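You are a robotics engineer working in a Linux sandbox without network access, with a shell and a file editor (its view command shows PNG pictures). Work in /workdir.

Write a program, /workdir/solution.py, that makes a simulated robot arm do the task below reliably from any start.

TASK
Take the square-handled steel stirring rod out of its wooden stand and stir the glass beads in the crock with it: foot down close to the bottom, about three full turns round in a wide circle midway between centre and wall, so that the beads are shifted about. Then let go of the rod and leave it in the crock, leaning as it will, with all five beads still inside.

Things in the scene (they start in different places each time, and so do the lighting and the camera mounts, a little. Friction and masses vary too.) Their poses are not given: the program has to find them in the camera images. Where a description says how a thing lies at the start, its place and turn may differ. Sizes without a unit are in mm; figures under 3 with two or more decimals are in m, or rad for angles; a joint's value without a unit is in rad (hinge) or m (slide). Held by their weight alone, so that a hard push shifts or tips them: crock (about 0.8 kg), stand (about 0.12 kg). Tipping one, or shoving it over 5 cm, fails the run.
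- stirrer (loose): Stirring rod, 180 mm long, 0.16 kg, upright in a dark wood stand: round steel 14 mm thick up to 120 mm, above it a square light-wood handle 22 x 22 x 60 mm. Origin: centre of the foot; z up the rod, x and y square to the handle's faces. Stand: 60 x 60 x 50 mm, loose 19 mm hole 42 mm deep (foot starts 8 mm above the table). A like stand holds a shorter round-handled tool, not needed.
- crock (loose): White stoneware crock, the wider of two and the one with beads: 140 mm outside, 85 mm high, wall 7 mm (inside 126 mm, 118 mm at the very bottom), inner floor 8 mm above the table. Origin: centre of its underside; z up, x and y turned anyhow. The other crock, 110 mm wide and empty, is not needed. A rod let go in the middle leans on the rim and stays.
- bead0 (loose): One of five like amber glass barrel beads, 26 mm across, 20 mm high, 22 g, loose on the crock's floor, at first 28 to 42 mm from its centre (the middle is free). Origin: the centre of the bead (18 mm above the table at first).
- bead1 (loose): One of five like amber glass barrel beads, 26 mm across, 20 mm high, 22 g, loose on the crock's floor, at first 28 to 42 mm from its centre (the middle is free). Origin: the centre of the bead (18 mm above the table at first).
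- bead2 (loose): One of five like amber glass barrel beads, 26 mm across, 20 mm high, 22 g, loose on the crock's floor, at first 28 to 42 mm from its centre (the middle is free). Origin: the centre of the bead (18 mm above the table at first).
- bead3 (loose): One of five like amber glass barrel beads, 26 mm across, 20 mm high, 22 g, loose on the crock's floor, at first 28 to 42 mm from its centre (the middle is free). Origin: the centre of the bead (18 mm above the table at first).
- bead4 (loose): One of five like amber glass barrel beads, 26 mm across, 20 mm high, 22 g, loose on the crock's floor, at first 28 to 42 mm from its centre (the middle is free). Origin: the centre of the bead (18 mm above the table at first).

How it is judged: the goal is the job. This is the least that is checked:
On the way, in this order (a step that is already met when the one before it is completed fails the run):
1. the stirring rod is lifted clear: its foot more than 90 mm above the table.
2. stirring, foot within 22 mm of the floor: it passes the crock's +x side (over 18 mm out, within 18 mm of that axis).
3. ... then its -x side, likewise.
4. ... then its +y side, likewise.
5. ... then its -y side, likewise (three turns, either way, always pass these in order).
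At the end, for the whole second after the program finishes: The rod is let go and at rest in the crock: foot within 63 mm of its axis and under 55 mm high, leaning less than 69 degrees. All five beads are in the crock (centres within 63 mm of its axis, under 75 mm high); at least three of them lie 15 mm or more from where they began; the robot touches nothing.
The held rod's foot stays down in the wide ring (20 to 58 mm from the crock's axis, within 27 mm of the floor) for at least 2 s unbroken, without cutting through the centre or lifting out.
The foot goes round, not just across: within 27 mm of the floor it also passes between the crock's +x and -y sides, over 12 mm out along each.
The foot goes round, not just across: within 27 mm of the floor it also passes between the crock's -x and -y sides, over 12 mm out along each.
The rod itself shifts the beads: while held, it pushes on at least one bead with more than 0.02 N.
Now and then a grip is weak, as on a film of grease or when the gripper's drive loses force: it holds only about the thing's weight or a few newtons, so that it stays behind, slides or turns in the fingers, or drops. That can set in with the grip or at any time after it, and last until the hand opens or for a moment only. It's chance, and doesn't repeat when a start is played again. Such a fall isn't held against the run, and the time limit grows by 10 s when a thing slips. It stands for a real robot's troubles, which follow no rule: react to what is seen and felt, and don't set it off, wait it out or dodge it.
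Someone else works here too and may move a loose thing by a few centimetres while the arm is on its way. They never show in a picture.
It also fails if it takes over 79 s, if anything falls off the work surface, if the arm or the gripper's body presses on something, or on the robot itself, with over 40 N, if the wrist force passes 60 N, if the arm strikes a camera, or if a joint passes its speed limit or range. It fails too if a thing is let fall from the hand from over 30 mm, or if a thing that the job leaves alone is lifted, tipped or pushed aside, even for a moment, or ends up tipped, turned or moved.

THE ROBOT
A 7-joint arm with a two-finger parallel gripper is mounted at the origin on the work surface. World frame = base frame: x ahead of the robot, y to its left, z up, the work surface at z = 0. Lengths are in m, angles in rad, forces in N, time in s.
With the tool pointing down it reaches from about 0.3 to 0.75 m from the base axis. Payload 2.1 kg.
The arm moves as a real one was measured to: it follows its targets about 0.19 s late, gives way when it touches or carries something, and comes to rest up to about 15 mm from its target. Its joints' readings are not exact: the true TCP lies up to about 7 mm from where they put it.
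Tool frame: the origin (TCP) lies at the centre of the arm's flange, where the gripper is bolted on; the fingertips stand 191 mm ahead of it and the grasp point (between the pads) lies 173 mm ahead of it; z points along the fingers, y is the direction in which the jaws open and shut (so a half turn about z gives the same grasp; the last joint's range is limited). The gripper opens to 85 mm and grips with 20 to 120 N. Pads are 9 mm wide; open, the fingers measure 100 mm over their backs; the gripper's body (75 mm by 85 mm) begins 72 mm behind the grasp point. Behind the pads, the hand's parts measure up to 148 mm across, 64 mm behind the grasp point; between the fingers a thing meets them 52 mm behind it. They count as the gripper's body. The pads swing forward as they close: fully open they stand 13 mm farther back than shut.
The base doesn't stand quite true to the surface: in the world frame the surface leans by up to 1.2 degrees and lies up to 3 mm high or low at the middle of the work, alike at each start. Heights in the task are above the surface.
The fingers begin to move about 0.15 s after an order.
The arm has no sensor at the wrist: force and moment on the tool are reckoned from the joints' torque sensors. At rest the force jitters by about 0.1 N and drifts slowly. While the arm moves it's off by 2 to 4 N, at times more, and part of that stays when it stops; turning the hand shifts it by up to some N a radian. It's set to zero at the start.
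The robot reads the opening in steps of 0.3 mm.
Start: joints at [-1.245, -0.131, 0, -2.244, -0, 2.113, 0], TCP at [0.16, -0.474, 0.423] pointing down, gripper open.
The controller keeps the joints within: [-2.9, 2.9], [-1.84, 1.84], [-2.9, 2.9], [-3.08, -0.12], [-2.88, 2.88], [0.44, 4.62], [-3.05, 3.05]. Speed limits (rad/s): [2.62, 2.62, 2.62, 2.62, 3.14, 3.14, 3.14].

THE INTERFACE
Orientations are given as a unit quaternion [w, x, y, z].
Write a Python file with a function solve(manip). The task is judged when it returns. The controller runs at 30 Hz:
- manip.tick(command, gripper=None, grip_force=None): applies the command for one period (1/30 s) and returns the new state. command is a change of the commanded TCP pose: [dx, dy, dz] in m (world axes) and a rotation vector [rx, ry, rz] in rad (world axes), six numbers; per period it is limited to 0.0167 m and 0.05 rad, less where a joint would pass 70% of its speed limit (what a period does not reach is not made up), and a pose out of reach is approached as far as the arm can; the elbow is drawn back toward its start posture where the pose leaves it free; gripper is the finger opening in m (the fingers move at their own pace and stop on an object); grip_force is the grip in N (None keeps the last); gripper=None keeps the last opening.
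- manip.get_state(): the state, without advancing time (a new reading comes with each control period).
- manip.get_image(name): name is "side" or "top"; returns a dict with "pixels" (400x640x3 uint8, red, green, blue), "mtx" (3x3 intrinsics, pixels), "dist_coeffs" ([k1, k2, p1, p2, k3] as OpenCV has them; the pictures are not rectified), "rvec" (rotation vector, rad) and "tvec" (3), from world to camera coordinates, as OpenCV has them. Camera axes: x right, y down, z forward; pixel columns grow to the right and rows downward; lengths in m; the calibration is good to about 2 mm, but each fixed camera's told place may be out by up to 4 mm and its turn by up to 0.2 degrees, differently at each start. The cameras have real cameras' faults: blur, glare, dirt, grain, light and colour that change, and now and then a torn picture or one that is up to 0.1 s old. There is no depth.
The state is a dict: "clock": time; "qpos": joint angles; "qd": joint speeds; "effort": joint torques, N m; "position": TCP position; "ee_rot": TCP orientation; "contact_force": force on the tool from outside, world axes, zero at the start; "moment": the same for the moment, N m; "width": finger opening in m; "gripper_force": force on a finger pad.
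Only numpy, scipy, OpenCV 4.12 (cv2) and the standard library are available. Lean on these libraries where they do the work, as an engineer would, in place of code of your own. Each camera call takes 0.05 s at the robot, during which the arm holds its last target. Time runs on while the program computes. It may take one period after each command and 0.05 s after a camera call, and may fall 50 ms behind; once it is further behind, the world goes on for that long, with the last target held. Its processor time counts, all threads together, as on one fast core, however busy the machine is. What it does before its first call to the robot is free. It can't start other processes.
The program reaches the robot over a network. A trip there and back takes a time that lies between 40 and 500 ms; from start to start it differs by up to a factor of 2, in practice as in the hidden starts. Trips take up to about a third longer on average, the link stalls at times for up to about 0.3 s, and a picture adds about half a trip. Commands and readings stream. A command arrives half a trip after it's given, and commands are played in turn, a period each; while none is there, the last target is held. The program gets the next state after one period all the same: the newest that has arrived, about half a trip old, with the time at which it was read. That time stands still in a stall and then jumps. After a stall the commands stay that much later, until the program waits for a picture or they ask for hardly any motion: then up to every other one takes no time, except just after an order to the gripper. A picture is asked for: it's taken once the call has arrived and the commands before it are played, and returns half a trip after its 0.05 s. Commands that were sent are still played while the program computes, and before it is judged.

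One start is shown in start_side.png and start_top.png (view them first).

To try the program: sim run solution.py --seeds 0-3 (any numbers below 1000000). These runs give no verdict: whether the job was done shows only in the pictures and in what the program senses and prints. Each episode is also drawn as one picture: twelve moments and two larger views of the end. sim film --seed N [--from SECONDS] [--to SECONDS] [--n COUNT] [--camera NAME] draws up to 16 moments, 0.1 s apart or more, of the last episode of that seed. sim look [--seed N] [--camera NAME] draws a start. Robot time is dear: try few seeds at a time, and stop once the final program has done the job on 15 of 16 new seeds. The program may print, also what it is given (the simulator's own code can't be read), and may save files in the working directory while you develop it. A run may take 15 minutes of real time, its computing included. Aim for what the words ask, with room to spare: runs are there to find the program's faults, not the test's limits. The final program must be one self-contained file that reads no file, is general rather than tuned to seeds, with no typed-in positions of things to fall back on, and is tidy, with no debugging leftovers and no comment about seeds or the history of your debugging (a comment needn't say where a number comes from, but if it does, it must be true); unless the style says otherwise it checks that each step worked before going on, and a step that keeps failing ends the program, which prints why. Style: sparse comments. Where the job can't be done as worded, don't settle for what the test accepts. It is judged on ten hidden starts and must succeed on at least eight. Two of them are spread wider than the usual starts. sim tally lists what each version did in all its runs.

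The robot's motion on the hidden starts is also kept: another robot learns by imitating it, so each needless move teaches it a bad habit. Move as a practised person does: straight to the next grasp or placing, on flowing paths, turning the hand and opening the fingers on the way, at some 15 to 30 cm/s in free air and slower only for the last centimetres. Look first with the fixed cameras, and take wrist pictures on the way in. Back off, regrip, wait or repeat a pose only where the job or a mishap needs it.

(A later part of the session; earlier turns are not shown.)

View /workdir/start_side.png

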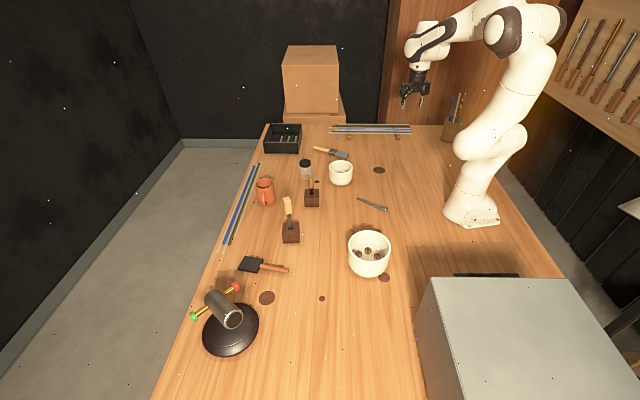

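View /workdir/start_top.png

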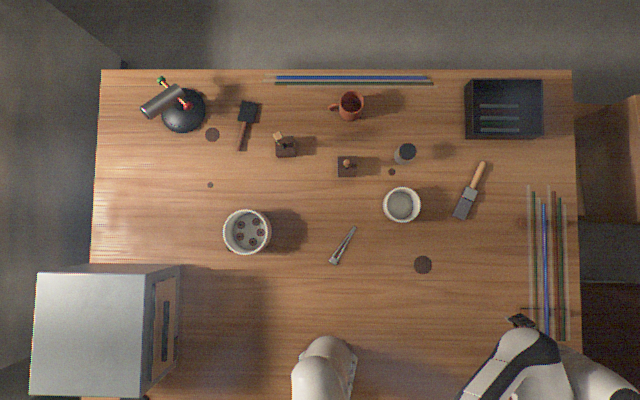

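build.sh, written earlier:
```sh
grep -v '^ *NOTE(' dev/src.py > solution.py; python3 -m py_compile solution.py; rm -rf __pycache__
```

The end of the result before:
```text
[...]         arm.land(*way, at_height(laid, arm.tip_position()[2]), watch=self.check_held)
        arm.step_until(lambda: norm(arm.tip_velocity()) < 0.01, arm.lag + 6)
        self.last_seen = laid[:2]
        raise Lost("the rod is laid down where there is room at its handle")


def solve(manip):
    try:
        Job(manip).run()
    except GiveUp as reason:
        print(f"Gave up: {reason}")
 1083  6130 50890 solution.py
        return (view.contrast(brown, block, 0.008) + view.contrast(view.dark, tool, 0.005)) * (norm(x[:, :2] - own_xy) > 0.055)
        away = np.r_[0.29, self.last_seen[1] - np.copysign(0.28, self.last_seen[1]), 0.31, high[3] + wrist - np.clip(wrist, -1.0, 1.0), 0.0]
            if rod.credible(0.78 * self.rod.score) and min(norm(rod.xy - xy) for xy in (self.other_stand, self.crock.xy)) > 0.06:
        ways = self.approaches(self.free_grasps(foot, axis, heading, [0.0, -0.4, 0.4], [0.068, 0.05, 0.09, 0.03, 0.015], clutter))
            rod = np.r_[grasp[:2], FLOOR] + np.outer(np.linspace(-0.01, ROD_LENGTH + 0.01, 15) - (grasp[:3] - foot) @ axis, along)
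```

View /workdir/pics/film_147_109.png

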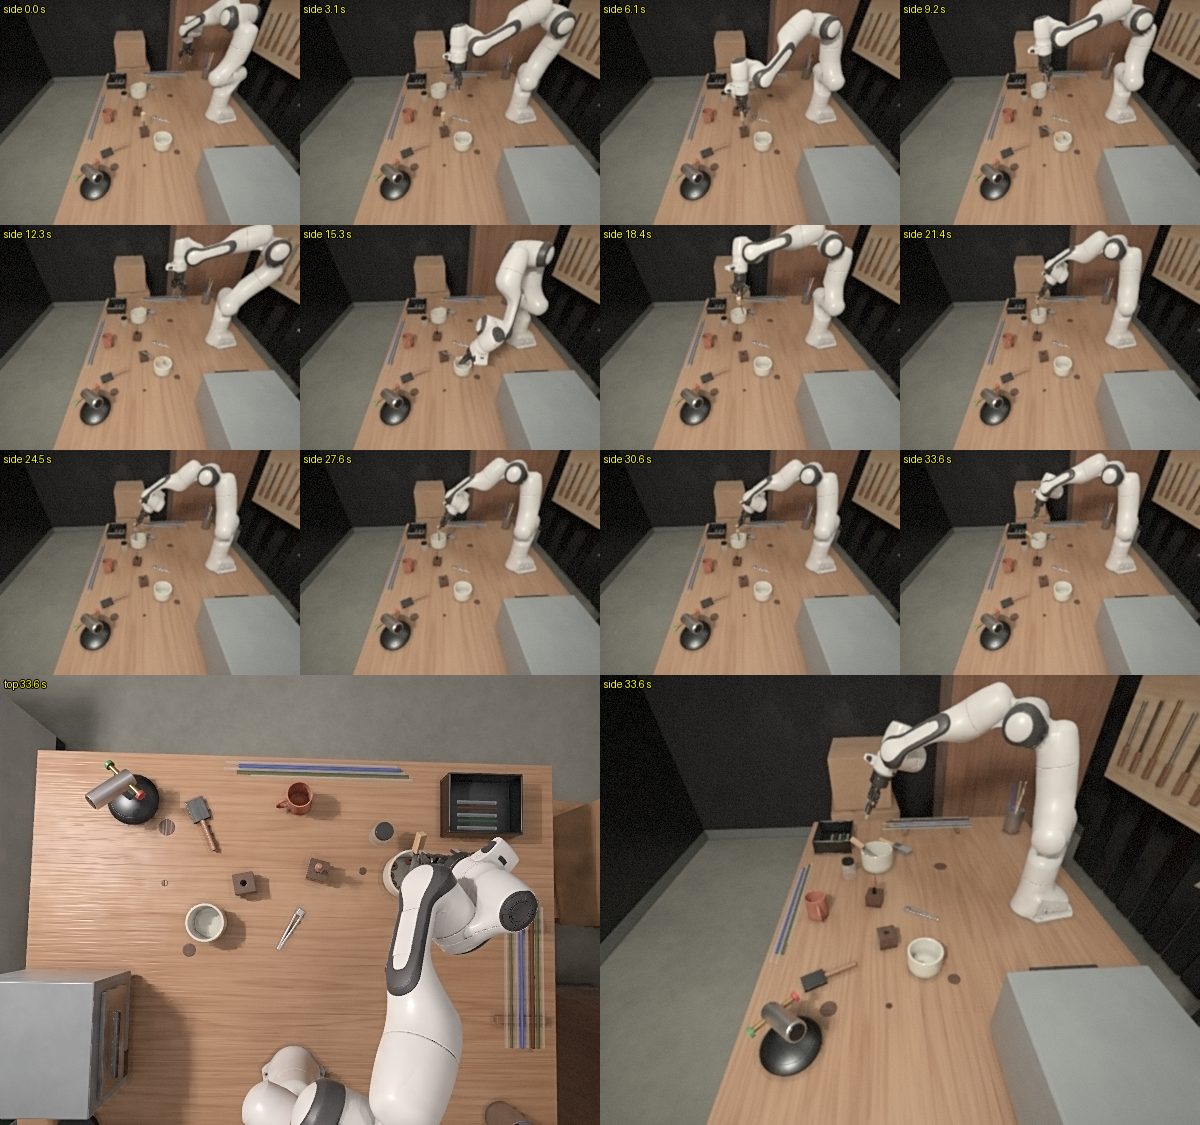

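```bash
cd /workdir && cat dev/build.sh && cat dev/src.py | sed -n 1,560p
```

```bash
cd /workdir && cat dev/src.py | sed -n '561,$p'
```

```text
grep -v '^ *NOTE(' dev/src.py > solution.py; python3 -m py_compile solution.py; rm -rf __pycache__
"""Take the stirring rod from its stand, stir the beads in the wide crock, and leave the rod there."""
from collections import deque
from copy import copy
from itertools import product

import cv2
import numpy as np
from scipy.interpolate import BSpline
from scipy.spatial.transform import Rotation

DT = 1 / 30
UP = np.array([0.0, 0.0, 1.0])
PADS = np.array([0.0, 0.0, 0.173])  # grasp point in the tool frame
OPENING, NARROW_OPENING, GRIP_FORCE = 0.07, 0.052, 100.0
FLOOR, RIM, BORE = 0.008, 0.085, 0.063
SHAFT, ROD_LENGTH, GRIP_AT = 0.12, 0.18, 0.154  # along the rod, from its foot
CLEAR_HEIGHT = 0.177  # passes over the crocks, the stands and the other tool
LOWEST_GRASP = 0.022  # the fingertips just reach the table
STIR_RADIUS, STIR_HEIGHT, TURN_TICKS = 0.034, 0.010, 56
RELEASE_LEAN = 0.25
ATTEMPTS = 7

DH = [(0, 0.333, 0), (0, 0, -1), (0, 0.316, 1), (0.0825, 0, 1), (-0.0825, 0.384, -1), (0, 0, 1), (0.088, 0.107, 1)]
Q_LOW = np.array([-2.6, -1.55, -2.6, -2.76, -2.55, 0.75, -2.75])  # joint ranges to plan within
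Q_HIGH = np.array([2.6, 1.55, 2.6, -0.8, 2.55, 4.3, 2.75])
IN_REACH = 20.0  # highest cost of a rehearsed move
HAND_POINTS = np.array([(x * i, y * j, z) for x, y, z in [
    (0, 0.034, 0.18), (0.01, 0.042, 0.15), (0.016, 0.056, 0.13), (0.016, 0.068, 0.108), (0.016, 0.03, 0.11),
    (0.03, 0.03, 0.09), (0.036, 0.022, 0.055), (0.044, 0.022, 0.0), (0.09, 0.01, -0.02)] for i in (1, -1) for j in (1, -1)])


class Missed(Exception):
    """The rod is still in its stand."""


class Lost(Exception):
    """The rod is not in the hand, and its place is not known."""


class Slipped(Exception):
    """The rod is down in the crock and between the fingers, but badly held."""


class BadlyStirred(Exception):
    """The rod is well held, but its foot did not go properly round the crock."""


class GiveUp(Exception):
    """The job cannot be finished."""


# ---------------------------------------------------------------- geometry

def norm(v):
    return np.sqrt(np.einsum("...i,...i", v, v))


def unit(v):
    return v / (norm(v)[..., None] + 1e-9)


def dot(a, b):
    return np.einsum("...i,...i", a, b)[..., None]


def grid(*axes):
    return np.stack(np.meshgrid(*axes, indexing="ij"), -1).reshape(-1, len(axes))


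def span(reach, step):
    n = round(reach / step)
    return np.arange(-n, n + 1) * step


def ease(u):
    return 0.5 - 0.5 * np.cos(np.pi * np.clip(u, 0, 1))


def wrap(angle, period):
    return (angle + period / 2) % period - period / 2


def direction(yaw, lean=np.pi / 2):
    yaw, lean = np.broadcast_arrays(yaw, lean)
    return np.stack([np.sin(lean) * np.cos(yaw), np.sin(lean) * np.sin(yaw), np.cos(lean)], -1)


def directions(leans, spacing):
    rings = [direction(np.linspace(0, 2 * np.pi, 1 + int(2 * np.pi * np.sin(lean) / spacing), endpoint=False), lean)
             for lean in np.radians(leans)]
    return np.vstack(rings).astype(np.float32)


def on_table(x):
    return np.c_[x[:, :2], np.zeros(len(x))]


def hand_rotation(pose):
    """For poses (x, y, z, yaw, lean): jaws level, and the flange along direction(yaw, lean) from the fingers."""
    return Rotation.from_euler("ZYX", np.stack(np.broadcast_arrays(pose[..., 3], pose[..., 4], np.pi), -1))


def at_height(pose, z):
    return np.r_[pose[:2], z, pose[3:]]


def rounded_path(corners, tip):
    """A curve of poses that rounds off the corners, and its length, in which hand and elbow turns count too."""
    k = min(2, len(corners) - 1)
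    curve = BSpline(np.r_[[0] * k, np.linspace(0, 1, len(corners) - k + 1), [1] * k], np.array(corners), k)
    u = np.linspace(0, 1, 200)
    poses = curve(u)
    flanges, wrists = (poses[:, :3] - hand_rotation(poses).apply(tip + back * UP) for back in (0, 0.107))
    stretch = np.hypot(norm(wrists[:, :2]) - 0.088, wrists[:, 2] - 0.333)
    elbow = np.arccos(np.clip((0.327 ** 2 + 0.393 ** 2 - stretch ** 2) / (2 * 0.327 * 0.393), -0.98, 1))
    moving = poses[:, :3], flanges, 0.25 * poses[:, 3:], 0.28 * elbow[:, None]
    distance = np.r_[0, np.cumsum(np.max([norm(np.diff(part, axis=0)) for part in moving], 0) + 1e-9)]
    return (lambda s: curve(np.interp(s, distance, u))), distance[-1]


def climb(score, x, step, rounds=4):
    """Pattern search for the maximum of a score that rates many candidates at once."""
    x, step = np.array(x, float), np.array(step, float)
    moves = grid(*[[0, -1, 1]] * len(x))
    for _ in range(rounds):
        for _ in range(5):
            scores = score(x + moves * step)
            best = scores.argmax()
            x = x + moves[best] * step
            if best == 0:
                break
        step /= 2
    return x, scores[best]


def peaks(points, scores, count, apart):
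    scores = scores.ravel().copy()
    for _ in range(count):
        best = points[scores.argmax()]
        scores[norm(points - best) < apart] = -np.inf
        yield best


# ---------------------------------------------------------------- outlines in the pictures

class View:
    """A rectified picture, with its colours taken relative to the surrounding table."""

    def __init__(self, shot):
        R = cv2.Rodrigues(np.asarray(shot["rvec"], float))[0]
        t, K = np.ravel(shot["tvec"]), np.asarray(shot["mtx"], float)
        self.eye, self.overhead = -R.T @ t, R[2, 2] < -0.9
        self.P = (K @ np.c_[R, t]).astype(np.float32)
        rgb = shot["pixels"]
        if np.any(shot["dist_coeffs"]):
            rgb = cv2.undistort(rgb, K, np.asarray(shot["dist_coeffs"], float))
        small = cv2.resize(rgb, None, fx=0.25, fy=0.25, interpolation=cv2.INTER_AREA)
        ground = cv2.resize(cv2.medianBlur(small, 21), rgb.shape[1::-1]).astype(np.float32) + 20
        self.colour = cv2.GaussianBlur(rgb.astype(np.float32) + 20, (0, 0), 0.7) / ground
        r, g, b = cv2.split(self.colour)
        self.white = b - 0.4 * r
        self.light = 0.2 * r + 0.45 * g + 0.35 * b
        self.dark = -0.55 * r - 0.45 * g
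        self.grey = cv2.log(b / r)
        self.metal = cv2.merge([0.4 * self.dark, 0.8 * self.grey])
        self.wood = cv2.merge([self.light, -0.5 * self.grey])

    def corrected(self, error):
        """This view for a camera known to place things on the table too far by error."""
        view = copy(self)
        view.P = np.c_[self.P[:, :3], self.P[:, 3] + self.P[:, :2] @ error].astype(np.float32)
        return view

    def sideways(self, point):
        return unit(np.cross(UP, self.eye - np.r_[point[:2], 0]))

    def project(self, points):
        q = points.reshape(-1, 3).astype(np.float32) @ self.P[:, :3].T + self.P[:, 3]
        return (q[:, :2] / q[:, 2:]).reshape(points.shape[:-1] + (2,))

    def sample(self, plane, points):
        return cv2.remap(plane, self.project(points), None, cv2.INTER_LINEAR, borderMode=cv2.BORDER_REPLICATE)

    def contrast(self, plane, outline, gap):
        """For each candidate, how far plane (its better channel) is higher inside the outline than outside."""
        points, normals, lengths = outline
        rise = self.sample(plane, points - gap * normals) - self.sample(plane, points + gap * normals)
        if rise.ndim == 3:
            rise = np.maximum(rise[..., 0], rise[..., 1])
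        return (np.arcsinh(rise / 0.06) * lengths).sum(-1)


def edges(eye, *segments, n=3):
    """Outline (points, normals, seen lengths) of segments given as (middle, half of it, outward)."""
    points, normals, lengths = [], [], []
    along = ((np.arange(n) + 0.5) / n * 2 - 1)[:, None]
    for middle, half, outward in segments:
        across = np.cross(half, unit(eye - middle))
        normal = unit(across) * np.sign(dot(across, outward))
        points.append(middle[:, None] + along * half[..., None, :])
        normals.append(np.repeat(normal[:, None], n, 1))
        lengths.append(np.repeat(norm(across)[:, None] * 2 / n, n, 1))
    return np.hstack(points), np.hstack(normals), np.hstack(lengths)


def box_outline(eye, centre, halves, axes=(0, 1, 2), n=3):
    near = [half * np.sign(dot(eye - centre, half)) for half in halves]
    corners = [(halves[k], side * (near[k - 1] - near[k - 2])) for k in axes for side in (1, -1)]
    return edges(eye, *[(centre + corner, half, corner) for half, corner in corners], n=n)


def square_halves(yaw, width, height):
    return direction(yaw) * width / 2, direction(yaw + np.pi / 2) * width / 2, UP * height / 2


def bar_outline(eye, foot, axis, low, high, radius, n):
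    middle = foot + axis * (low + high) / 2
    side = unit(np.cross(axis, eye - middle)) * radius
    return edges(eye, *[(middle + s, axis * (high - low) / 2, s) for s in (side, -side)], n=n)


def end_outline(eye, centre, outward, radius):
    ray = unit(eye - centre)
    rim = centre + radius * np.abs(dot(ray, outward)) * unit(outward - ray * dot(ray, outward))
    return edges(eye, (rim, unit(np.cross(outward, ray)) * radius, outward))


def crock_score(view, x, gap=0.003, n=48):
    out = direction(np.arange(n) * 2 * np.pi / n)
    rim = on_table(x)[:, None] + 0.070 * out + (RIM - 0.001) * UP
    points = rim - (dot(view.eye - rim, out) > 0) * (RIM - 0.009) * UP
    across = np.cross(np.cross(UP, out), unit(view.eye - points))
    normals = unit(across) * np.sign(dot(across, out))
    return view.contrast(view.white, (points, normals, norm(across) * 0.44 / n), gap)


def stand_score(view, x, gap):
    outline = box_outline(view.eye, on_table(x) + 0.025 * UP, square_halves(x[:, 2], 0.06, 0.05))
    return 0.3 * view.contrast(view.dark, outline, gap)


def upright_score(view, x, gap):
    """An upright rod, x = (x, y, yaw): its handle, with the top face from above or the shaft from the side."""
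    foot = on_table(x) + FLOOR * UP
    a, b, _ = halves = square_halves(x[:, 2], 0.022, ROD_LENGTH - SHAFT)
    handle = box_outline(view.eye, foot + (ROD_LENGTH + SHAFT) / 2 * UP, halves)
    if not view.overhead:
        shaft = bar_outline(view.eye, foot, UP, 0.065, 0.11, 0.007, 5)
        return view.contrast(view.wood, handle, gap) + view.contrast(view.dark, shaft, gap)
    top = foot + ROD_LENGTH * UP
    face = edges(view.eye, *[(top + out, half, out) for out, half in ((a, b), (-a, b), (b, a), (-b, a))])
    return view.contrast(view.light, handle, gap) + 1.5 * view.contrast(view.light, face, gap)


def rod_score(view, foot, axis, gap=0.003):
    """The rod in any pose, its handle taken as round."""
    eye = view.eye
    steel = [bar_outline(eye, foot, axis, 0.0, 0.11, 0.007, 10), end_outline(eye, foot, -axis, 0.007)]
    wood = [bar_outline(eye, foot, axis, SHAFT, ROD_LENGTH, 0.0125, 5),
            end_outline(eye, foot + SHAFT * axis, -axis, 0.011), end_outline(eye, foot + ROD_LENGTH * axis, axis, 0.011)]
    return (sum(view.contrast(view.metal, outline, gap) for outline in steel)
            + sum(view.contrast(view.wood, outline, gap) for outline in wood))


def hand_score(view, flange, R, width, gap=0.0025):
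    """The gripper's body, its nearer finger, and the edge of the white wrist above them."""
    eye = view.eye
    x, y, z = R.as_matrix().T
    y = y * np.sign(y @ (eye - flange[0]))
    finger = flange + y * width / 2
    parts = [bar_outline(eye, flange, z, 0.01, 0.05, 0.0375, 6),
             box_outline(eye, finger + 0.006 * y + 0.156 * z, (0.007 * x, 0.0075 * y, 0.022 * z), [2], 8),
             box_outline(eye, finger + 0.014 * y + 0.112 * z, (0.014 * x, 0.011 * y, 0.022 * z), [2], 5)]
    side = unit(np.cross(z, eye - flange[0]))
    front = np.cross(side, z)
    arc = [(flange + 0.043 * (c * front + s * side), 0.008 * (c * side - s * front), s * side + 0.7 * c * z)
           for c, s, _ in direction(np.linspace(-1.2, 1.2, 7))]
    return (sum(view.contrast(view.metal, part, gap) for part in parts)
            + 0.5 * view.contrast(view.light, edges(eye, *arc, n=1), gap))


# ---------------------------------------------------------------- finding things

class Sighting:
    """A thing's place on the table, from its fits in the top and side pictures."""

    def __init__(self, fits):
        (top, top_score), (side, self.side_score) = fits
        share = np.array([1.0, 0.35]) * max(self.side_score, 0.01) ** 2
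        share /= share + max(top_score, 0.01) ** 2
        self.xy = top[:2] + share * (side[:2] - top[:2])
        self.yaw = top[2] if len(top) > 2 else 0.0
        self.errors = np.array([top[:2], side[:2]]) - self.xy
        self.score = top_score + self.side_score

    @property
    def side_xy(self):
        return self.xy + self.errors[1]

    def credible(self, least):
        return self.score > least and np.all(np.ptp(self.errors, axis=0) < [0.018, 0.028])


def scan(views, score, count):
    """The best places on the table for a score that the two cameras may see a little apart."""
    xs, ys = np.arange(0.28, 0.79, 0.008), span(0.44, 0.008)
    x = grid(xs, ys, [0.0])
    maps = [cv2.dilate(score(view, x).reshape(len(xs), -1), np.ones((2, 2))) for view in views]
    return peaks(x[:, :2] - 0.004, sum(maps), count, 0.04)


def fit_crock(view, xy):
    return climb(lambda x: crock_score(view, x), xy, [0.004, 0.004])


def fit_upright(view, xy):
    """Place and turn of an upright rod near xy, and its score together with that of a stand under it."""
    x = grid(xy[0] + span(0.006, 0.003), xy[1] + span(0.006, 0.003), np.radians(np.arange(0, 90, 15)))
    start = x[upright_score(view, x, 0.0025).argmax()]
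    x, score = climb(lambda x: upright_score(view, x, 0.0025), start, [0.002, 0.002, 0.13], rounds=3)
    return x, score + stand_score(view, grid(x[:1], x[1:2], np.radians(np.arange(0, 90, 15))), 0.004).max()


def rod_in_stand_score(view, x):
    return upright_score(view, x, 0.005) + stand_score(view, x, 0.008)


def find_crock(views):
    xy = next(scan(views, lambda view, x: crock_score(view, x, 0.006, 20), 1))
    return Sighting([fit_crock(view, xy) for view in views])


def find_rod_in_stand(views):
    found = [Sighting([fit_upright(view, xy) for view in views]) for xy in scan(views, rod_in_stand_score, 3)]
    return max(found, key=lambda rod: rod.score)


def find_other_stand(views, own_xy):
    def score(view, x):
        brown = np.clip(1 + view.dark - 2 * np.maximum(view.grey - 0.3, 0), 0.1, 0.35)
        block = box_outline(view.eye, on_table(x) + 0.025 * UP, square_halves(x[:, 2], 0.06, 0.05))
        tool = bar_outline(view.eye, on_table(x), UP, 0.055, 0.085, 0.005, 3)
        return (view.contrast(brown, block, 0.008) + view.contrast(view.dark, tool, 0.005)) * (norm(x[:, :2] - own_xy) > 0.055)

    return next(scan(views, score, 1))


def refind_crock(view, crock):
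    x = crock.side_xy + grid(span(0.07, 0.007), span(0.07, 0.007))
    return fit_crock(view, x[crock_score(view, x, 0.005, 24).argmax()])


def refind_rod(view, rod, other_stand, reach):
    x = np.r_[rod.side_xy, rod.yaw] + grid(span(reach, 0.005), span(reach, 0.007), [0.0])
    x = x[norm(x[:, :2] - other_stand - rod.errors[1]) > min(0.05, norm(rod.xy - other_stand))]
    fits = [fit_upright(view, xy) for xy in peaks(x[:, :2], rod_in_stand_score(view, x), 2, 0.025)]
    x, score = max(fits, key=lambda fit: fit[1])
    return x[:2], score


def find_loose_rod(views, before, near, crock_xy):
    """Score, foot and axis of a rod that stands, leans or lies where the earlier pictures show none."""
    changes = [np.minimum(np.abs(cv2.GaussianBlur(view.colour - old.colour, (0, 0), 1.3)).sum(-1), 0.6)
               for view, old in zip(views, before)]
    feet = grid(near[0] + span(0.24, 0.008), near[1] + span(0.24, 0.008), [FLOOR]).astype(np.float32)
    axes = directions([0, 7, 27, 35, 43, 51, 59, 68, 78, 88], 0.105)
    hint = sum(view.sample(change, feet + h * axes[:, None])
               for view, change in zip(views, changes) for h in (0.02, 0.065, 0.11, 0.14, 0.17))
    distance = norm(feet[:, :2] - crock_xy)
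    at_rim = norm((feet + axes[:, None] * (RIM / np.maximum(axes[:, None, 2:], 0.4)))[..., :2] - crock_xy)
    rests_inside = (distance < 0.054) & ((np.abs(at_rim - 0.06) < 0.012) | (axes[:, None, 2] == 1))
    outside = np.broadcast_to(distance > 0.072, hint.shape).copy()
    for h in (0.05, 0.1, 0.15):
        point = feet + h * axes[:, None]
        outside &= (norm(point[..., :2] - crock_xy) > 0.068) | (point[..., 2] > RIM)
    likely = np.argpartition(-(hint * outside).ravel(), 5000)[:5000]
    a, f = np.unravel_index(np.r_[likely, np.flatnonzero(rests_inside)], hint.shape)

    def novelty(foot, axis, gap):
        return sum(rod_score(view, foot, axis, gap) - 0.5 * np.maximum(rod_score(old, foot, axis, gap), 0)
                   for view, old in zip(views, before))

    def refine(ends):
        middle, axis = (ends[:3] + ends[3:]) / 2, unit(ends[3:] - ends[:3])
        across = np.linalg.svd(axis[None])[2][1:]

        def pose(x):
            turned = unit(axis + x[:, 3:] @ across)
            return middle + x[:, :3] - turned * ROD_LENGTH / 2, turned

        def score(x):
            foot, turned = pose(x)
            aloft = np.maximum(np.abs(foot[:, 2] - FLOOR) - 0.004, 0)
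            return sum(rod_score(view, foot, turned) for view in views) - 10 * aloft

        foot, turned = pose(climb(score, np.zeros(5), [0.004, 0.004, 0.004, 0.05, 0.05], rounds=3)[0][None])
        return novelty(foot, turned, 0.003)[0], foot[0], turned[0]

    ends = np.c_[feet[f], feet[f] + ROD_LENGTH * axes[a]]
    return max(map(refine, peaks(ends, novelty(feet[f], axes[a], 0.005), 6, 0.025)), key=lambda fit: fit[0])


def find_rod_in_crock(view, xy):
    """Score, foot and axis of the rod that best fits in the crock, as the side camera sees it."""
    feet = grid(xy[0] + span(0.048, 0.008), xy[1] + span(0.048, 0.024), [FLOOR])
    axes = directions([0, 30, 39, 47, 55], 0.17)
    feet, axes = np.repeat(feet, len(axes), 0), np.tile(axes, (len(feet), 1))
    scores = rod_score(view, feet, axes, 0.005)
    return scores.max(), feet[scores.argmax()], axes[scores.argmax()]


def motion(earlier, later, point):
    """How many pixels the picture around a point has shifted."""
    patches = [cv2.getRectSubPix(view.light, (26, 26), view.project(point).tolist()) for view in (earlier, later)]
    try:
        return norm(cv2.findTransformECC(*patches, np.eye(2, 3, dtype=np.float32), cv2.MOTION_TRANSLATION)[1][:, 2])
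    except cv2.error:
        return np.inf


class Clutter:
    """Space that may be taken: the crock, the stands, and whatever else is not table in both cameras."""

    def __init__(self, views, before, crock_xy, empty_stand, other_stand):
        self.views, self.crock_xy = views, crock_xy
        self.masks = [np.minimum(self.not_table(view), self.not_table(old)) for view, old in zip(views, before)]
        self.posts = [(crock_xy, 0.076, RIM + 0.004), (empty_stand, 0.044, 0.055),
                      (other_stand, 0.046, 0.055), (other_stand, 0.026, 0.145)]

    @staticmethod
    def not_table(view):
        light, grey = (cv2.GaussianBlur(plane, (0, 0), 1.0) for plane in (view.light, view.grey))
        return cv2.dilate(((light < 0.68) | (light > 1.25) | (np.abs(grey) > 0.22)).astype(np.float32), np.ones((3, 3)))

    def hits(self, points):
        """How many points in each row are in taken space."""
        xy, z = points[..., :2], points[..., 2]
        taken = np.minimum(*[view.sample(mask, points) for view, mask in zip(self.views, self.masks)])
        taken *= (z < 0.11) & (norm(xy - self.crock_xy) > 0.076)
        for centre, radius, height in self.posts:
            taken = np.maximum(taken, (norm(xy - centre) < radius) & (z < height))
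        return taken.sum(-1)


def hand_points(pose, tip=PADS):
    return pose[:3] + hand_rotation(pose).apply(HAND_POINTS - tip)


def count_turns(track):
    """Turns in the longest unbroken stretch of the foot's track that is low and in the wide ring."""
    radius = norm(track[:, :2])
    good = (radius > 0.021) & (radius < 0.052) & (track[:, 2] < 0.02)
    angle = np.unwrap(np.arctan2(track[:, 1], track[:, 0]))
    runs = np.split(np.arange(len(track)), np.flatnonzero(np.diff(good)) + 1)
    return max(good[run[0]] * abs(angle[run[-1]] - angle[run[0]]) for run in runs) / (2 * np.pi)


# ---------------------------------------------------------------- arm

def kinematics(q):
    T, frames = np.eye(4), []
    for (a, d, sa), c, s in zip(DH, np.cos(q), np.sin(q)):
        ca = 1 - abs(sa)
        T = T @ [[c, -s, 0, a], [s * ca, c * ca, -sa, -sa * d], [s * sa, c * sa, ca, ca * d], [0, 0, 0, 1]]
        frames.append(T)
    axes, origins = np.array(frames)[:, :3, 2], np.array(frames)[:, :3, 3]
    return T[:3, 3], T[:3, :3], np.vstack([np.cross(axes, T[:3, 3] - origins).T, axes.T])


def rehearse(q, corners, tip):
    """Joint angles after a move, and its cost: joint travel, and much more near the arm's limits."""
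    path, length = rounded_path(corners, tip)
    poses = path(np.r_[np.arange(0.07, length, 0.07), length, length])
    goals = hand_rotation(poses)
    cost = 0.0
    for flange, goal in zip(poses[:, :3] - goals.apply(tip), goals.as_matrix()):
        p, R, J = kinematics(q)
        error = np.r_[flange - p, cv2.Rodrigues(goal @ R.T)[0].ravel()]
        inverse = J.T @ np.linalg.inv(J @ J.T + 1e-4 * np.eye(6))
        change = inverse @ error - 0.3 * (np.eye(7) - inverse @ J)[:, 2] * q[2]
        q = q + change
        beyond = np.maximum(Q_LOW - q, q - Q_HIGH).max()
        cost += norm(change) + 200 * max(0, beyond) + 200 * max(0, 0.25 - norm(flange[:2]))
    return q, cost


class Arm:
    """Leads a point fixed in the hand (the tip) through poses (x, y, z, yaw, lean)."""

    def __init__(self, manip):
        self.manip = manip
        self.state = manip.get_state()
        self.sent = self.hand()
        self.tip = PADS
        self.pose = np.r_[self.tip_position(), self.hand()[1].as_euler("ZYX")[0], 0.0]
        self.bias = np.zeros(3)
        self.order = {}
        self.fresh = True
        self.trip = 0.5
        self.wanted = deque([self.sent] * 40, 40)
        self.forces = deque([0.0], 30)

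    @property
    def lag(self):
        """Periods from a command until the state shows it carried out."""
        return round((0.23 + self.trip) / DT)

    def hand(self):
        return np.array(self.state["position"]), Rotation.from_quat(np.roll(self.state["ee_rot"], -1))

    def tip_position(self):
        p, R = self.hand()
        return p + R.apply(self.tip)

    def tip_velocity(self):
        twist = kinematics(self.state["qpos"])[2] @ self.state["qd"]
        return twist[:3] + np.cross(twist[3:], self.hand()[1].apply(self.tip))

    def set_tip(self, tip):
        self.pose = self.pose + np.r_[hand_rotation(self.pose).apply(tip - self.tip), 0, 0]
        self.tip = tip

    def grip(self, opening):
        self.order = {"gripper": opening, "grip_force": GRIP_FORCE}

    def grip_is_weak(self):
        return self.state["gripper_force"] < 0.15 * GRIP_FORCE

    def pushed_up(self):
        return self.forces[-1] - np.percentile(self.forces, 25)

    def step(self, pose=None, gain=2.0, extra=0.0):
        """One period; what the tip falls short of its earlier targets is slowly added to the next ones."""
        if pose is not None:
            self.pose = np.array(pose, float)
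        R = hand_rotation(self.pose)
        flange = self.pose[:3] - R.apply(self.tip)
        self.wanted.append((flange, R))
        target, clock = flange + self.bias + extra, self.state["clock"]
        self.state = self.manip.tick(np.r_[target - self.sent[0], (R * self.sent[1].inv()).as_rotvec()], **self.order)
        self.sent, self.order, self.fresh = (target, R), {}, self.state["clock"] > clock
        if not self.fresh:
            return
        self.forces.append(self.state["contact_force"][2])
        due, after = (p + turn.apply(self.tip) for p, turn in (self.wanted[-self.lag], self.wanted[1 - self.lag]))
        error, velocity = due - self.tip_position(), (after - due) / DT
        across = error - velocity * (velocity @ error) / (velocity @ velocity + 0.02 ** 2)
        calm = 1 / (1 + velocity @ velocity / 0.12 ** 2)
        self.bias = np.clip(self.bias + np.multiply(gain, across) * calm * DT, -0.03, 0.03)

    def step_until(self, done, ticks, gain=2.0):
        for _ in range(ticks):
            if done():
                return True
            self.step(gain=gain)
        return done()

    def hold(self, ticks):
        for _ in range(ticks):
            self.step(gain=0)
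```

```text

    def glide(self, *corners, speed=0.28, ramp=0.5, watch=None, gain=2.0):
        path, length = rounded_path([self.pose, *corners], self.tip)
        duration = length / speed + ramp
        t = np.arange(DT / 2, duration, DT)
        progress = np.cumsum(ease(t / ramp) * ease((duration - t) / ramp))
        for pose in path(progress / progress[-1] * length):
            self.step(pose, gain)
            if watch:
                watch()

    def land(self, *corners, watch):
        self.glide(*corners[:-1], at_height(corners[-1], corners[-1][2] + 0.02), watch=watch)
        self.glide(corners[-1], speed=0.04, ramp=0.15, watch=watch)

    def brake(self):
        velocity = self.wanted[-1][0] - self.wanted[-2][0]
        for share in np.linspace(0.85, 0, 6):
            self.step(self.pose + np.r_[share * velocity, 0, 0])

    def steady(self):
        """Let the sideways motion die down before a picture."""
        self.step_until(lambda: norm(self.tip_velocity()[:2]) < 0.012, self.lag + 6)
        self.make_up()

    def make_up(self):
        """Send again whatever the controller has cut from earlier commands at a joint's limits."""
        def shortfall():
            (p, R), (flange, turn) = self.hand(), self.wanted[-self.lag]
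            return flange + self.bias - p, (turn * R.inv()).as_rotvec()

        def large():
            shift, turn = shortfall()
            return norm(shift) > 0.025 or norm(turn) > 0.07

        if large():
            self.hold(self.lag)
        if large():
            (shift, turn), bias = shortfall(), self.bias
            NOTE('makeup', shift, turn)
            for share in np.diff(ease(np.linspace(0, 1, 21))):
                self.sent = self.sent[0] - share * shift, Rotation.from_rotvec(-share * turn) * self.sent[1]
                self.bias = self.bias - share * bias
                self.step(gain=0)
            self.hold(self.lag)

    def look(self, name):
        clock = self.state["clock"]
        shot = self.manip.get_image(name)
        self.state = self.manip.get_state()
        waited = self.state["clock"] - clock
        self.trip = float(np.clip(waited - 0.05, 0.04, self.trip))
        self.wanted.extend([self.wanted[-1]] * int(np.clip(waited / DT, 3, 30)))
        return View(shot)


# ---------------------------------------------------------------- the job

class Job:
    def __init__(self, manip):
        self.arm = Arm(manip)
        self.first_views = self.crock = self.rod = self.other_stand = None
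        self.skew = 0.0  # the held rod's lean less the hand's
        self.floor = FLOOR  # the foot's height, as the arm reckons it, on the crock's floor
        self.offset = np.zeros(2)  # from the crock's middle as seen to that as the arm reckons it
        self.last_seen = None
        self.slipped_before = False

    def say(self, text):
        print(f"{self.arm.state['clock']:5.1f} s  {text}")

    def run(self):
        self.survey()
        remedies = {Missed: self.take_from_stand, Lost: self.retrieve, Slipped: self.regrip, BadlyStirred: self.recentre}
        bring_rod = self.take_from_stand
        for _ in range(ATTEMPTS):
            try:
                bring_rod()
                self.touch_floor()
                self.set_down(self.stir())
                return self.let_go()
            except tuple(remedies) as mishap:
                self.say(mishap)
                bring_rod, reason = remedies[type(mishap)], str(mishap)
        raise GiveUp(f"{ATTEMPTS} attempts failed; in the last, {reason}")

    # Looking

    def survey(self):
        for _ in range(4):
            self.first_views = [self.arm.look(name) for name in ("top", "side")]
            self.crock, self.rod = find_crock(self.first_views), find_rod_in_stand(self.first_views)
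            if self.crock.credible(1.0) and self.rod.credible(0.6):
                self.other_stand = find_other_stand(self.first_views, self.rod.xy)
                return self.say(f"rod at {self.rod.xy.round(3)}, crock at {self.crock.xy.round(3)}")
        raise GiveUp("the rod or the crock cannot be found in the pictures")

    def follow(self, thing, refind):
        """Update a thing's place from the side camera; a large shift has to show in two pictures."""
        seen = thing.side_xy
        for _ in range(4):
            view = self.arm.look("side")
            xy, score = refind(view)
            NOTE('follow', xy - thing.side_xy, score, thing.side_score)
            if score < 0.62 * thing.side_score:
                continue
            if min(norm(xy - thing.side_xy), 2 * norm(xy - seen)) < 0.01:
                thing.xy = thing.xy + xy - thing.side_xy
                return view
            seen = xy
        return None

    def follow_rod(self, reach):
        return self.follow(self.rod, lambda view: refind_rod(view, self.rod, self.other_stand, reach))

    def follow_crock(self):
        return self.follow(self.crock, lambda view: refind_crock(view, self.crock))

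    def see_hand(self, view):
        """How far to the side of and above its reckoned place the picture shows the hand."""
        p, R = self.arm.hand()
        sideways = view.sideways(p)
        x = grid(span(0.014, 0.001), span(0.018, 0.002))
        scores = hand_score(view, p + x @ [sideways, UP], R, self.arm.state["width"]) - 3 * np.abs(x[:, 0])
        NOTE('hand', x[scores.argmax()], scores.max(), self.rod.errors[1] @ sideways[:2])
        return x[scores.argmax()] if scores.max() > 0.12 else None

    def see_rod_in_hand(self, view, hanging=False, in_doubt=False):
        """Take in a clear turn of the held rod, and its slide if all of it is seen.

        Returns the turn, and how far to the side the picture shows the hand, and the foot beyond that."""
        arm = self.arm
        p, R = arm.hand()
        sideways, seen = view.sideways(arm.tip_position()), self.see_hand(view)
        drift, rise = (0.0, 0.0) if seen is None else seen
        axis = direction(0.0, np.pi - self.skew)
        reach = (PADS - arm.tip) @ axis
        pivot = arm.tip + reach * axis
        foot_height = max(arm.tip_position()[2], self.floor)

        def in_hand(x):
            axes = direction(0.0, np.pi - self.skew - x[:, 0])
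            return pivot - (reach + x[:, 1:2]) * axes, axes

        def score(x, gap=0.003):
            feet, axes = in_hand(x)
            feet = p + rise * UP + R.apply(feet) + (drift + x[:, 2:]) * sideways
            doubt = 0.3 * np.abs(x[:, 0]) + (x[:, 2] / 0.04) ** 2
            doubt += np.abs(x[:, 1]) if hanging else ((feet[:, 2] - rise - foot_height) / 0.035) ** 2
            return rod_score(view, feet, R.apply(axes), gap) - doubt

        x = grid(span(0.5, 0.05), np.arange(-0.024, 0.045, 0.008), span(0.008, 0.004))
        x, fit = climb(score, x[score(x, 0.004).argmax()], [0.025, 0.004, 0.002], rounds=3)
        NOTE('inhand', x, fit)
        turn, slide, shift = x
        changed = abs(turn) > 0.07 or (hanging and slide > 0.009)
        margin = fit - score(grid([0.0], span(0.004, 0.004), span(0.008, 0.002))).max()
        NOTE('margin', margin)
        if fit < 0.15 or (changed and not in_doubt and margin < 0.05):
            return 0.0, drift, 0.0
        foot = in_hand(np.array([[turn, slide * hanging]]))[0][0]
        if changed or in_doubt:
            self.skew += turn
            arm.set_tip(foot)
        return turn, drift, shift + R.apply(foot - arm.tip) @ sideways

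    def aim_at_crock(self):
        self.arm.steady()
        view = self.follow_crock()
        if not view:
            raise GiveUp("the crock is no longer seen")
        self.check_held()
        _, drift, shift = self.see_rod_in_hand(view, hanging=self.arm.pose[2] > RIM, in_doubt=abs(self.skew) > 0.3)
        sideways = view.sideways(self.crock.xy)[:2]
        self.offset = sideways * np.clip(self.crock.errors[1] @ sideways - drift - shift, -0.016, 0.016)
        NOTE('offset', self.offset)

    def middle(self):
        return self.crock.xy + self.offset

    # Taking the rod

    def take_from_stand(self):
        arm = self.arm
        arm.set_tip(PADS)
        arm.grip(OPENING)
        hover = np.r_[self.rod.xy, FLOOR + ROD_LENGTH + 0.055, wrap(self.rod.yaw, np.pi / 2), 0.0]
        rise = min(0.05, 0.3 * norm(hover[:2] - arm.pose[:2]))
        arm.glide(at_height(hover, hover[2] + rise), at_height(hover, hover[2] + 0.6 * rise), hover)
        arm.step_until(lambda: abs(arm.state["width"] - OPENING) < 0.003, 30)
        arm.steady()
        view = self.follow_rod(0.07 if self.last_seen is None else 0.02)
        self.last_seen = self.rod.xy
        if not view:
            raise Lost("the rod is not seen in its stand")
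        foot, drift = np.r_[self.rod.xy, FLOOR], self.see_hand(view)
        if drift is not None:
            sideways = view.sideways(foot)
            foot += sideways * (self.rod.errors[1] @ sideways[:2] - drift[0])
        overshoot = 0.002 * unit(foot * [1, 1, 0])  # a descent ends a little too far from the base
        grasp = np.r_[foot - overshoot + GRIP_AT * UP, hover[3:]]
        self.grasp([at_height(grasp, hover[2] - 0.02), grasp], foot, UP, Missed, speed=0.2)
        try:
            self.carry(self.way_to_crock(arm.pose, self.skew, hover[3]))
        except Lost:
            if not self.follow_rod(0.02):
                raise
            raise Missed("the rod stayed behind") from None

    def grasp(self, corners, foot, axis, mishap, speed=0.28, thinnest=0.013):
        """Go in along the corners and close on the rod, whose foot then becomes the tip."""
        arm = self.arm
        goal = corners[-1]

        def check_free():
            if arm.pushed_up() > 14:
                arm.glide(at_height(arm.pose, arm.tip_position()[2] + 0.06), ramp=0.3, gain=0)
                raise mishap("the hand met something on its way to the rod")

        if goal[2] < 0.04:
            arm.land(*corners, watch=check_free)
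        else:
            arm.glide(*corners, speed=speed, ramp=0.45, watch=check_free)
        arm.step_until(lambda: norm(arm.tip_position()[:2] - goal[:2]) < 0.004, arm.lag + 12)
        arm.make_up()
        arm.grip(0.0)
        widths = deque([1.0], 3)
        for _ in range(60):
            arm.step()
            if arm.fresh:
                widths.append(arm.state["width"])
            if widths[-1] < 0.036 and np.ptp(widths) < 0.0005:
                break
        if not thinnest < arm.state["width"] < 0.034:
            raise mishap(f"the fingers closed to {arm.state['width'] * 1000:.0f} mm, not on the rod")
        if arm.grip_is_weak():
            raise mishap("the grip has no force")
        p, R = arm.hand()
        NOTE('grasp', R.inv().apply(goal[:3] - p) - PADS, arm.state['width'])
        across, _, along = R.inv().apply(axis)
        self.skew = np.arctan2(across, -along)
        arm.set_tip(R.inv().apply(foot - p) * [1, 0, 1])

    def check_held(self):
        if self.arm.state["width"] < 0.004:
            self.last_seen = self.arm.tip_position()[:2]
            self.arm.brake()
            raise Lost("the rod has left the fingers")

    def way_to_crock(self, start, skew, yaw):
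        """Corners for the foot: straight up, over to the crock, and down to above it with the rod upright."""
        end = np.r_[self.crock.xy, RIM + 0.03, yaw, -skew]
        half_righted = np.r_[start[:2], CLEAR_HEIGHT, start[3], (start[4] - skew) / 2]
        return [at_height(start, start[2] + 0.052), half_righted, at_height(end, CLEAR_HEIGHT), at_height(end, 0.14), end]

    def way_to_middle(self, start, skew, yaw):
        """Corners for a foot that is in the crock already."""
        end = np.r_[self.middle(), self.floor + STIR_HEIGHT, yaw, -skew]
        return [at_height(start, end[2]), np.r_[end[:3], start[3], end[4]], end]

    def carry(self, corners, speed=0.28):
        self.arm.glide(*corners, speed=speed, watch=self.check_held)
        self.aim_at_crock()

    # Stirring

    def lower(self, xy, slack):
        """Bring the foot down at xy until it bears on something; returns the height of that."""
        arm = self.arm
        end = np.r_[xy, arm.pose[2:4], -self.skew]
        if norm(end[:2] - arm.pose[:2]) + 0.3 * abs(end[4] - arm.pose[4]) > 0.016:
            arm.glide(end, speed=0.15, ramp=0.3, watch=self.check_held)
        start, z = arm.pose, arm.pose[2]
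        for i in range(1, 200):
            z -= DT * min(0.2 * ease(i / 9), 0.035 + 5 * max(z - self.floor - 0.014, 0))
            arm.step(at_height(start + ease(i / 10) * (end - start), z), gain=(2, 2, 0))
            self.check_held()
            height = arm.tip_position()[2]
            if arm.pushed_up() > 5 and (arm.pushed_up() > 14 or abs(arm.tip_velocity()[2]) < 0.01):
                NOTE('touch', height, self.floor)
                return height
            if height < self.floor - slack or z < self.floor - 0.06:
                break
        arm.hold(arm.lag)
        raise Slipped("the rod gives way in the fingers")

    def ease_off(self, height):
        self.arm.glide(at_height(self.arm.pose, height), ramp=0.15, gain=0)

    def touch_floor(self):
        """Feel for the floor; what is met too high up is a bead, unless it is as high at three places."""
        arm, heights = self.arm, []
        for aside in [(0, 0), (0, 0.018), (-0.016, -0.009), (0.016, -0.009), (0, -0.03)]:
            height = self.lower(self.middle() + aside, 0.012 + 0.01 * abs(self.skew))
            heights.append(height)
            if height < max(FLOOR + 0.013, heights[0] - 0.012) or np.sum(np.abs(np.array(heights) - height) < 0.004) == 3:
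                self.floor = height
                return
            self.say("the foot has come down on something high")
            arm.glide(at_height(arm.pose, height + 0.008), ramp=0.25, gain=0)
        raise GiveUp("no free place for the foot is found on the crock's floor")

    def stir(self):
        """Spiral out, circle and spiral in, each turn correcting the one before; returns the foot's track."""
        arm = self.arm
        start, bias = arm.pose, arm.bias.copy()
        centre = np.r_[self.middle(), self.floor + STIR_HEIGHT, start[3:]]
        ramp, total = int(0.36 * TURN_TICKS), int(3.6 * TURN_TICKS)
        outward = direction(-2 * np.pi * np.arange(TURN_TICKS) / TURN_TICKS)
        learned, spread = np.zeros((TURN_TICKS, 3)), np.hanning(9) / np.hanning(9).sum()
        track, weak, i = [], 0, 0
        while i < total:
            i += 1
            size = ease(i / ramp) * ease((total - i) / ramp)
            pose = start + ease(i / 10) * (centre - start)
            pose[:3] += size * STIR_RADIUS * outward[i % TURN_TICKS]
            # The bias made up for the joints' sticking, which averages out round a circle.
            arm.bias[:2] = bias[:2] - ease(i / ramp) * np.clip(bias[:2], -0.012, 0.012)
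            arm.step(pose, gain=0, extra=size * learned[i % TURN_TICKS])
            self.check_held()
            weak = weak + 1 if arm.grip_is_weak() else 0
            foot = arm.tip_position() - centre[:3]
            if weak == 10 or norm(foot) > 0.052:
                total = min(total, i + ramp)
            track.append(foot + STIR_HEIGHT * UP)
            if arm.fresh and ramp + arm.lag <= i <= total - ramp:
                phase = (outward @ foot).argmax()
                error = np.clip(STIR_RADIUS * unit(foot * [1, 1, 0]) - foot, -0.008, 0.008)
                learned[(phase + np.arange(-4, 5)) % TURN_TICKS] += 0.7 * np.outer(spread, error)
                np.clip(learned, -0.012, 0.012, out=learned)
        NOTE('track', np.array(track))
        return np.array(track)

    def set_down(self, track):
        """Stand the rod in the middle, and check that rod and crock were where the stirring took them to be."""
        arm, stirred_at = self.arm, self.crock.xy
        height = self.lower(self.middle(), 0.005)
        has_slid = abs(height - self.floor) > 0.003
        self.floor = height
        self.ease_off(height)
        view = self.follow_crock() or arm.look("side")
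        turn = self.see_rod_in_hand(view, in_doubt=has_slid)[0]
        shift, turns = norm(self.crock.xy - stirred_at), count_turns(track)
        if arm.grip_is_weak():
            raise Slipped("the grip has lost its force")
        if has_slid or abs(turn) > 0.09:
            mishap, self.slipped_before = Slipped if self.slipped_before else BadlyStirred, True
            raise mishap("the rod has moved in the fingers while stirring")
        if shift > 0.016:
            raise BadlyStirred(f"the crock has moved {shift * 1000:.0f} mm")
        if turns < 2.7:
            raise BadlyStirred(f"the foot went round only {turns:.1f} times unbroken")
        self.say(f"stirred {turns:.1f} turns; the crock moved {shift * 1000:.0f} mm")

    def open_hand(self, opening=OPENING):
        arm = self.arm
        arm.grip(opening)
        if not arm.step_until(lambda: arm.state["width"] > 0.036, 60, gain=0):
            raise GiveUp("the fingers do not open")
        arm.set_tip(PADS)

    def let_go(self):
        """Tip the rod towards a free part of the rim, since left upright it goes on rocking, and draw back."""
        arm = self.arm
        heading = direction(arm.pose[3])[:2]
        handles = self.crock.xy + np.outer([-0.11, 0.11], heading)
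        room = np.minimum(norm(handles - self.other_stand), 0.09)
        side = np.sign(self.skew) if abs(self.skew) > 0.3 else (-1, 1)[room.argmax()]
        arm.glide(arm.pose + [0, 0, 0, 0, side * RELEASE_LEAN], speed=0.25, ramp=0.35, gain=0)
        self.open_hand()
        arm.glide(arm.pose + np.r_[0.035 * direction(*arm.pose[3:]) + 0.055 * UP, 0, 0], speed=0.2, ramp=0.4)
        view = arm.look("side")
        for _ in range(10):
            score, foot, axis = find_rod_in_crock(view, self.crock.side_xy)
            earlier, view = view, arm.look("side")
            NOTE('end', score, motion(earlier, view, foot + GRIP_AT * axis))
            if score > 0.15 and motion(earlier, view, foot + GRIP_AT * axis) < 0.25:
                return self.say("the rod is at rest in the crock")
            arm.hold(6)
        raise GiveUp("the rod is let go, but it is not seen at rest in the crock")

    # Recovery

    def recentre(self):
        self.arm.glide(*self.way_to_middle(self.arm.pose, self.skew, self.arm.pose[3]), speed=0.15, watch=self.check_held)

    def regrip(self):
        """Stand the rod upright on its foot, open the fingers and take it again."""
        arm = self.arm
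        view = arm.look("side")
        shift = self.see_rod_in_hand(view, in_doubt=True)[2]
        self.check_held()
        if abs(arm.pose[4] + self.skew) > 0.03:
            arm.glide(np.r_[arm.pose[:4], -self.skew], speed=0.15, gain=(2, 2, 0))
            arm.hold(arm.lag)
        self.floor = np.clip(self.floor, FLOOR - 0.005, FLOOR + 0.005)
        foot = np.r_[arm.tip_position()[:2], self.floor] + shift * view.sideways(arm.pose)
        self.last_seen = foot[:2]
        arm.grip(NARROW_OPENING)
        arm.hold(6)
        arm.set_tip(PADS)
        self.grasp([np.r_[foot + GRIP_AT * UP, arm.pose[3:]]], foot, UP, Lost)
        self.carry(self.way_to_middle(arm.pose, self.skew, arm.pose[3]), speed=0.15)

    def search(self):
        """Draw the arm out of the top camera's way and find the rod; returns its foot and axis, and the clutter."""
        arm = self.arm
        self.open_hand(NARROW_OPENING)
        high = at_height(arm.pose, max(arm.pose[2], 0.29))
        wrist = arm.state["qpos"][6]
        away = np.r_[0.29, self.last_seen[1] - np.copysign(0.28, self.last_seen[1]), 0.31, high[3] + wrist - np.clip(wrist, -1.0, 1.0), 0.0]
        arm.glide(high, np.r_[high[:2], 0.31, high[3], 0.0], away)
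        arm.make_up()
        errors = (self.rod.errors + self.crock.errors) / 2
        before = [view.corrected(error) for view, error in zip(self.first_views, errors)]
        for _ in range(3):
            views = [arm.look(name) for name in ("top", "side")]
            NOTE('near', self.last_seen, errors)
            crock = Sighting([fit_crock(view, refind_crock(views[1], self.crock)[0]) for view in views])
            if crock.credible(1.0):
                self.crock = crock
            rod = find_rod_in_stand(views)
            if rod.credible(0.78 * self.rod.score) and min(norm(rod.xy - xy) for xy in (self.other_stand, self.crock.xy)) > 0.06:
                return np.r_[rod.xy, FLOOR], UP, views, None
            aligned = [view.corrected(error) for view, error in zip(views, errors)]
            score, foot, axis = find_loose_rod(aligned, before, self.last_seen, self.crock.xy)
            NOTE('loose', score, foot, axis)
            if score > 0.35:
                self.last_seen = foot[:2]
                return foot, axis, views, Clutter(aligned, before, self.crock.xy, self.rod.xy, self.other_stand)
        raise GiveUp("the dropped rod cannot be found")

    def retrieve(self):
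        arm = self.arm
        foot, axis, views, clutter = self.search()
        heading, lean = np.arctan2(axis[1], axis[0]), np.arccos(axis[2])
        in_crock = norm(foot[:2] - self.crock.xy) < BORE
        self.say(f"rod found with its foot at {foot[:2].round(3)}, leaning {np.degrees(lean):.0f} degrees")
        self.floor = FLOOR
        if lean < 0.25 and not in_crock:
            self.rod = Sighting([fit_upright(view, (foot + 0.14 * axis)[:2]) for view in views])
            return self.take_from_stand()
        if in_crock:
            foot = foot + np.r_[self.offset, 0]
        if lean < 0.25:
            heading, lean, axis = wrap(self.rod.yaw, np.pi / 2), 0.0, UP
        leans = [0.75, 0.55, 0.3] if lean > 1.2 else np.maximum(lean - np.array([0.5, 0.8]), 0) * (lean > 0.5)
        places = [0.15, 0.138, 0.164] if lean > 1.2 else [0.158]
        way = self.way_to_middle if in_crock else self.way_to_crock
        plan = self.plan_pick(self.free_grasps(foot, axis, heading, leans, places, clutter), foot, axis, way, clutter)
        if not plan and lean > 1.2:
            return self.move_clear(foot, axis, heading, clutter)
        plan = plan or self.plan_pick(self.free_grasps(foot, axis, heading, leans, places, None), foot, axis, way, clutter)
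        if not plan:
            raise GiveUp("the dropped rod is out of the arm's reach")
        approach, yaw = plan
        self.grasp(approach, foot, axis, Lost)
        self.carry(way(arm.pose, self.skew, yaw), speed=0.2 if in_crock else 0.28)

    @staticmethod
    def free_grasps(foot, axis, heading, leans, places, clutter):
        """For each lean of the hand, the first grasp along the rod at which the hand has room."""
        grasps = []
        for lean in dict.fromkeys(leans):
            poses = [np.r_[foot + along * axis, heading, lean] for along in places]
            poses = [at_height(pose, max(pose[2], LOWEST_GRASP)) for pose in poses]
            grasps += [pose for pose in poses if not clutter or clutter.hits(hand_points(pose)[None])[0] < 0.5][:1]
        return grasps

    def approaches(self, grasps):
        """(cost, joint angles, corners) of the ways to these grasps with either side of the hand up, best first."""
        arm, ways = self.arm, []
        for grasp, halves in product(grasps, range(-2, 3)):
            goal = np.r_[grasp[:3], grasp[3] + halves * np.pi, grasp[4] * (-1) ** halves]
            if abs(goal[3] - arm.pose[3]) < 4.0:
                corners = [at_height(goal, 0.28), at_height(goal, min(goal[2] + 0.12, 0.24)), goal]
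                q, cost = rehearse(arm.state["qpos"], [arm.pose, *corners], PADS)
                ways.append((cost, q, corners))
        return sorted((way for way in ways if way[0] < IN_REACH), key=lambda way: way[0])

    def plan_pick(self, grasps, foot, axis, way, clutter):
        """The approach, and the hand's yaw for stirring, that suit the arm and leave the side camera its view."""
        plans = []
        for cost, q, corners in self.approaches(grasps)[:4]:
            goal = corners[-1]
            R = hand_rotation(goal).inv()
            tip, (across, _, along) = PADS + R.apply(foot - goal[:3]), R.apply(axis)
            start, skew = np.r_[foot, goal[3:]], np.arctan2(across, -along)
            for yaw in goal[3] + span(np.pi, np.pi / 4):
                path = way(start, skew, yaw)
                stirring = at_height(path[-1], FLOOR)
                stirring_q, effort = rehearse(q, [start, *path, stirring], tip)
                towards_camera = unit(self.first_views[1].eye - stirring[:3]) @ direction(yaw, -skew)
                penalty = 25 * max(towards_camera - 0.75, 0) + 1.5 * abs(skew) + 1.5 * np.sin(yaw) ** 2
                penalty += 80 * max(0.16 - np.linalg.svd(kinematics(stirring_q)[2])[1][-1], 0)
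                penalty += 3 * clutter.hits(hand_points(stirring, tip)[None])[0]
                if effort < IN_REACH:
                    plans.append((cost + effort + penalty, corners, yaw))
        NOTE('plans', sorted(p[0] for p in plans)[:3])
        return min(plans, key=lambda plan: plan[0])[1:] if plans else None

    def move_clear(self, foot, axis, heading, clutter):
        """Move a lying rod by its shaft to where the hand has room at the handle and the arm reaches it well."""
        arm = self.arm
        ways = self.approaches(self.free_grasps(foot, axis, heading, [0.0, -0.4, 0.4], [0.068, 0.05, 0.09, 0.03, 0.015], clutter))
        if not ways:
            raise GiveUp("the hand cannot get at the dropped rod")
        _, q, approach = ways[0]
        grasp, shifts, options = approach[-1], on_table(grid(span(0.2, 0.01), span(0.2, 0.01))), []
        for turn in span(np.pi / 2, np.pi / 6):
            along = direction(heading + turn)
            rod = np.r_[grasp[:2], FLOOR] + np.outer(np.linspace(-0.01, ROD_LENGTH + 0.01, 15) - (grasp[:3] - foot) @ axis, along)
            at_handle = np.r_[rod[11, :2], LOWEST_GRASP, heading + turn, 0.55]
            laid = grasp + [0, 0, 0, turn, 0]
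            hits = clutter.hits(np.vstack([rod, hand_points(laid), hand_points(at_handle)]) + shifts[:, None])
            hits = cv2.dilate(hits.reshape(41, 41), np.ones((3, 3))).ravel()
            wrist = at_handle[:2] + 0.15 * along[:2] + shifts[:, :2]
            astray = np.maximum(np.abs(norm(wrist) - 0.58) - 0.1, 0) + np.maximum(np.abs(wrist[:, 1]) - 0.35, 0)
            costs = 2 * hits + 5 * norm(shifts) + 60 * astray
            laid[:3] += shifts[costs.argmin()]
            options.append((costs.min() + rehearse(q, [grasp, laid], PADS)[1], laid))
        laid = min(options, key=lambda option: option[0])[1]
        NOTE('plan', min(o[0] for o in options), grasp, laid[3])
        self.grasp(approach, foot, axis, Lost, thinnest=0.005)
        arm.set_tip(PADS)
        way = [at_height(pose, z) for pose, z in ((grasp, 0.1), (grasp, CLEAR_HEIGHT), (laid, CLEAR_HEIGHT), (laid, 0.1))]
        arm.land(*way, at_height(laid, arm.tip_position()[2]), watch=self.check_held)
        arm.step_until(lambda: norm(arm.tip_velocity()) < 0.01, arm.lag + 6)
        self.last_seen = laid[:2]
        raise Lost("the rod is laid down where there is room at its handle")


def solve(manip):
    try:
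        Job(manip).run()
    except GiveUp as reason:
        print(f"Gave up: {reason}")
```

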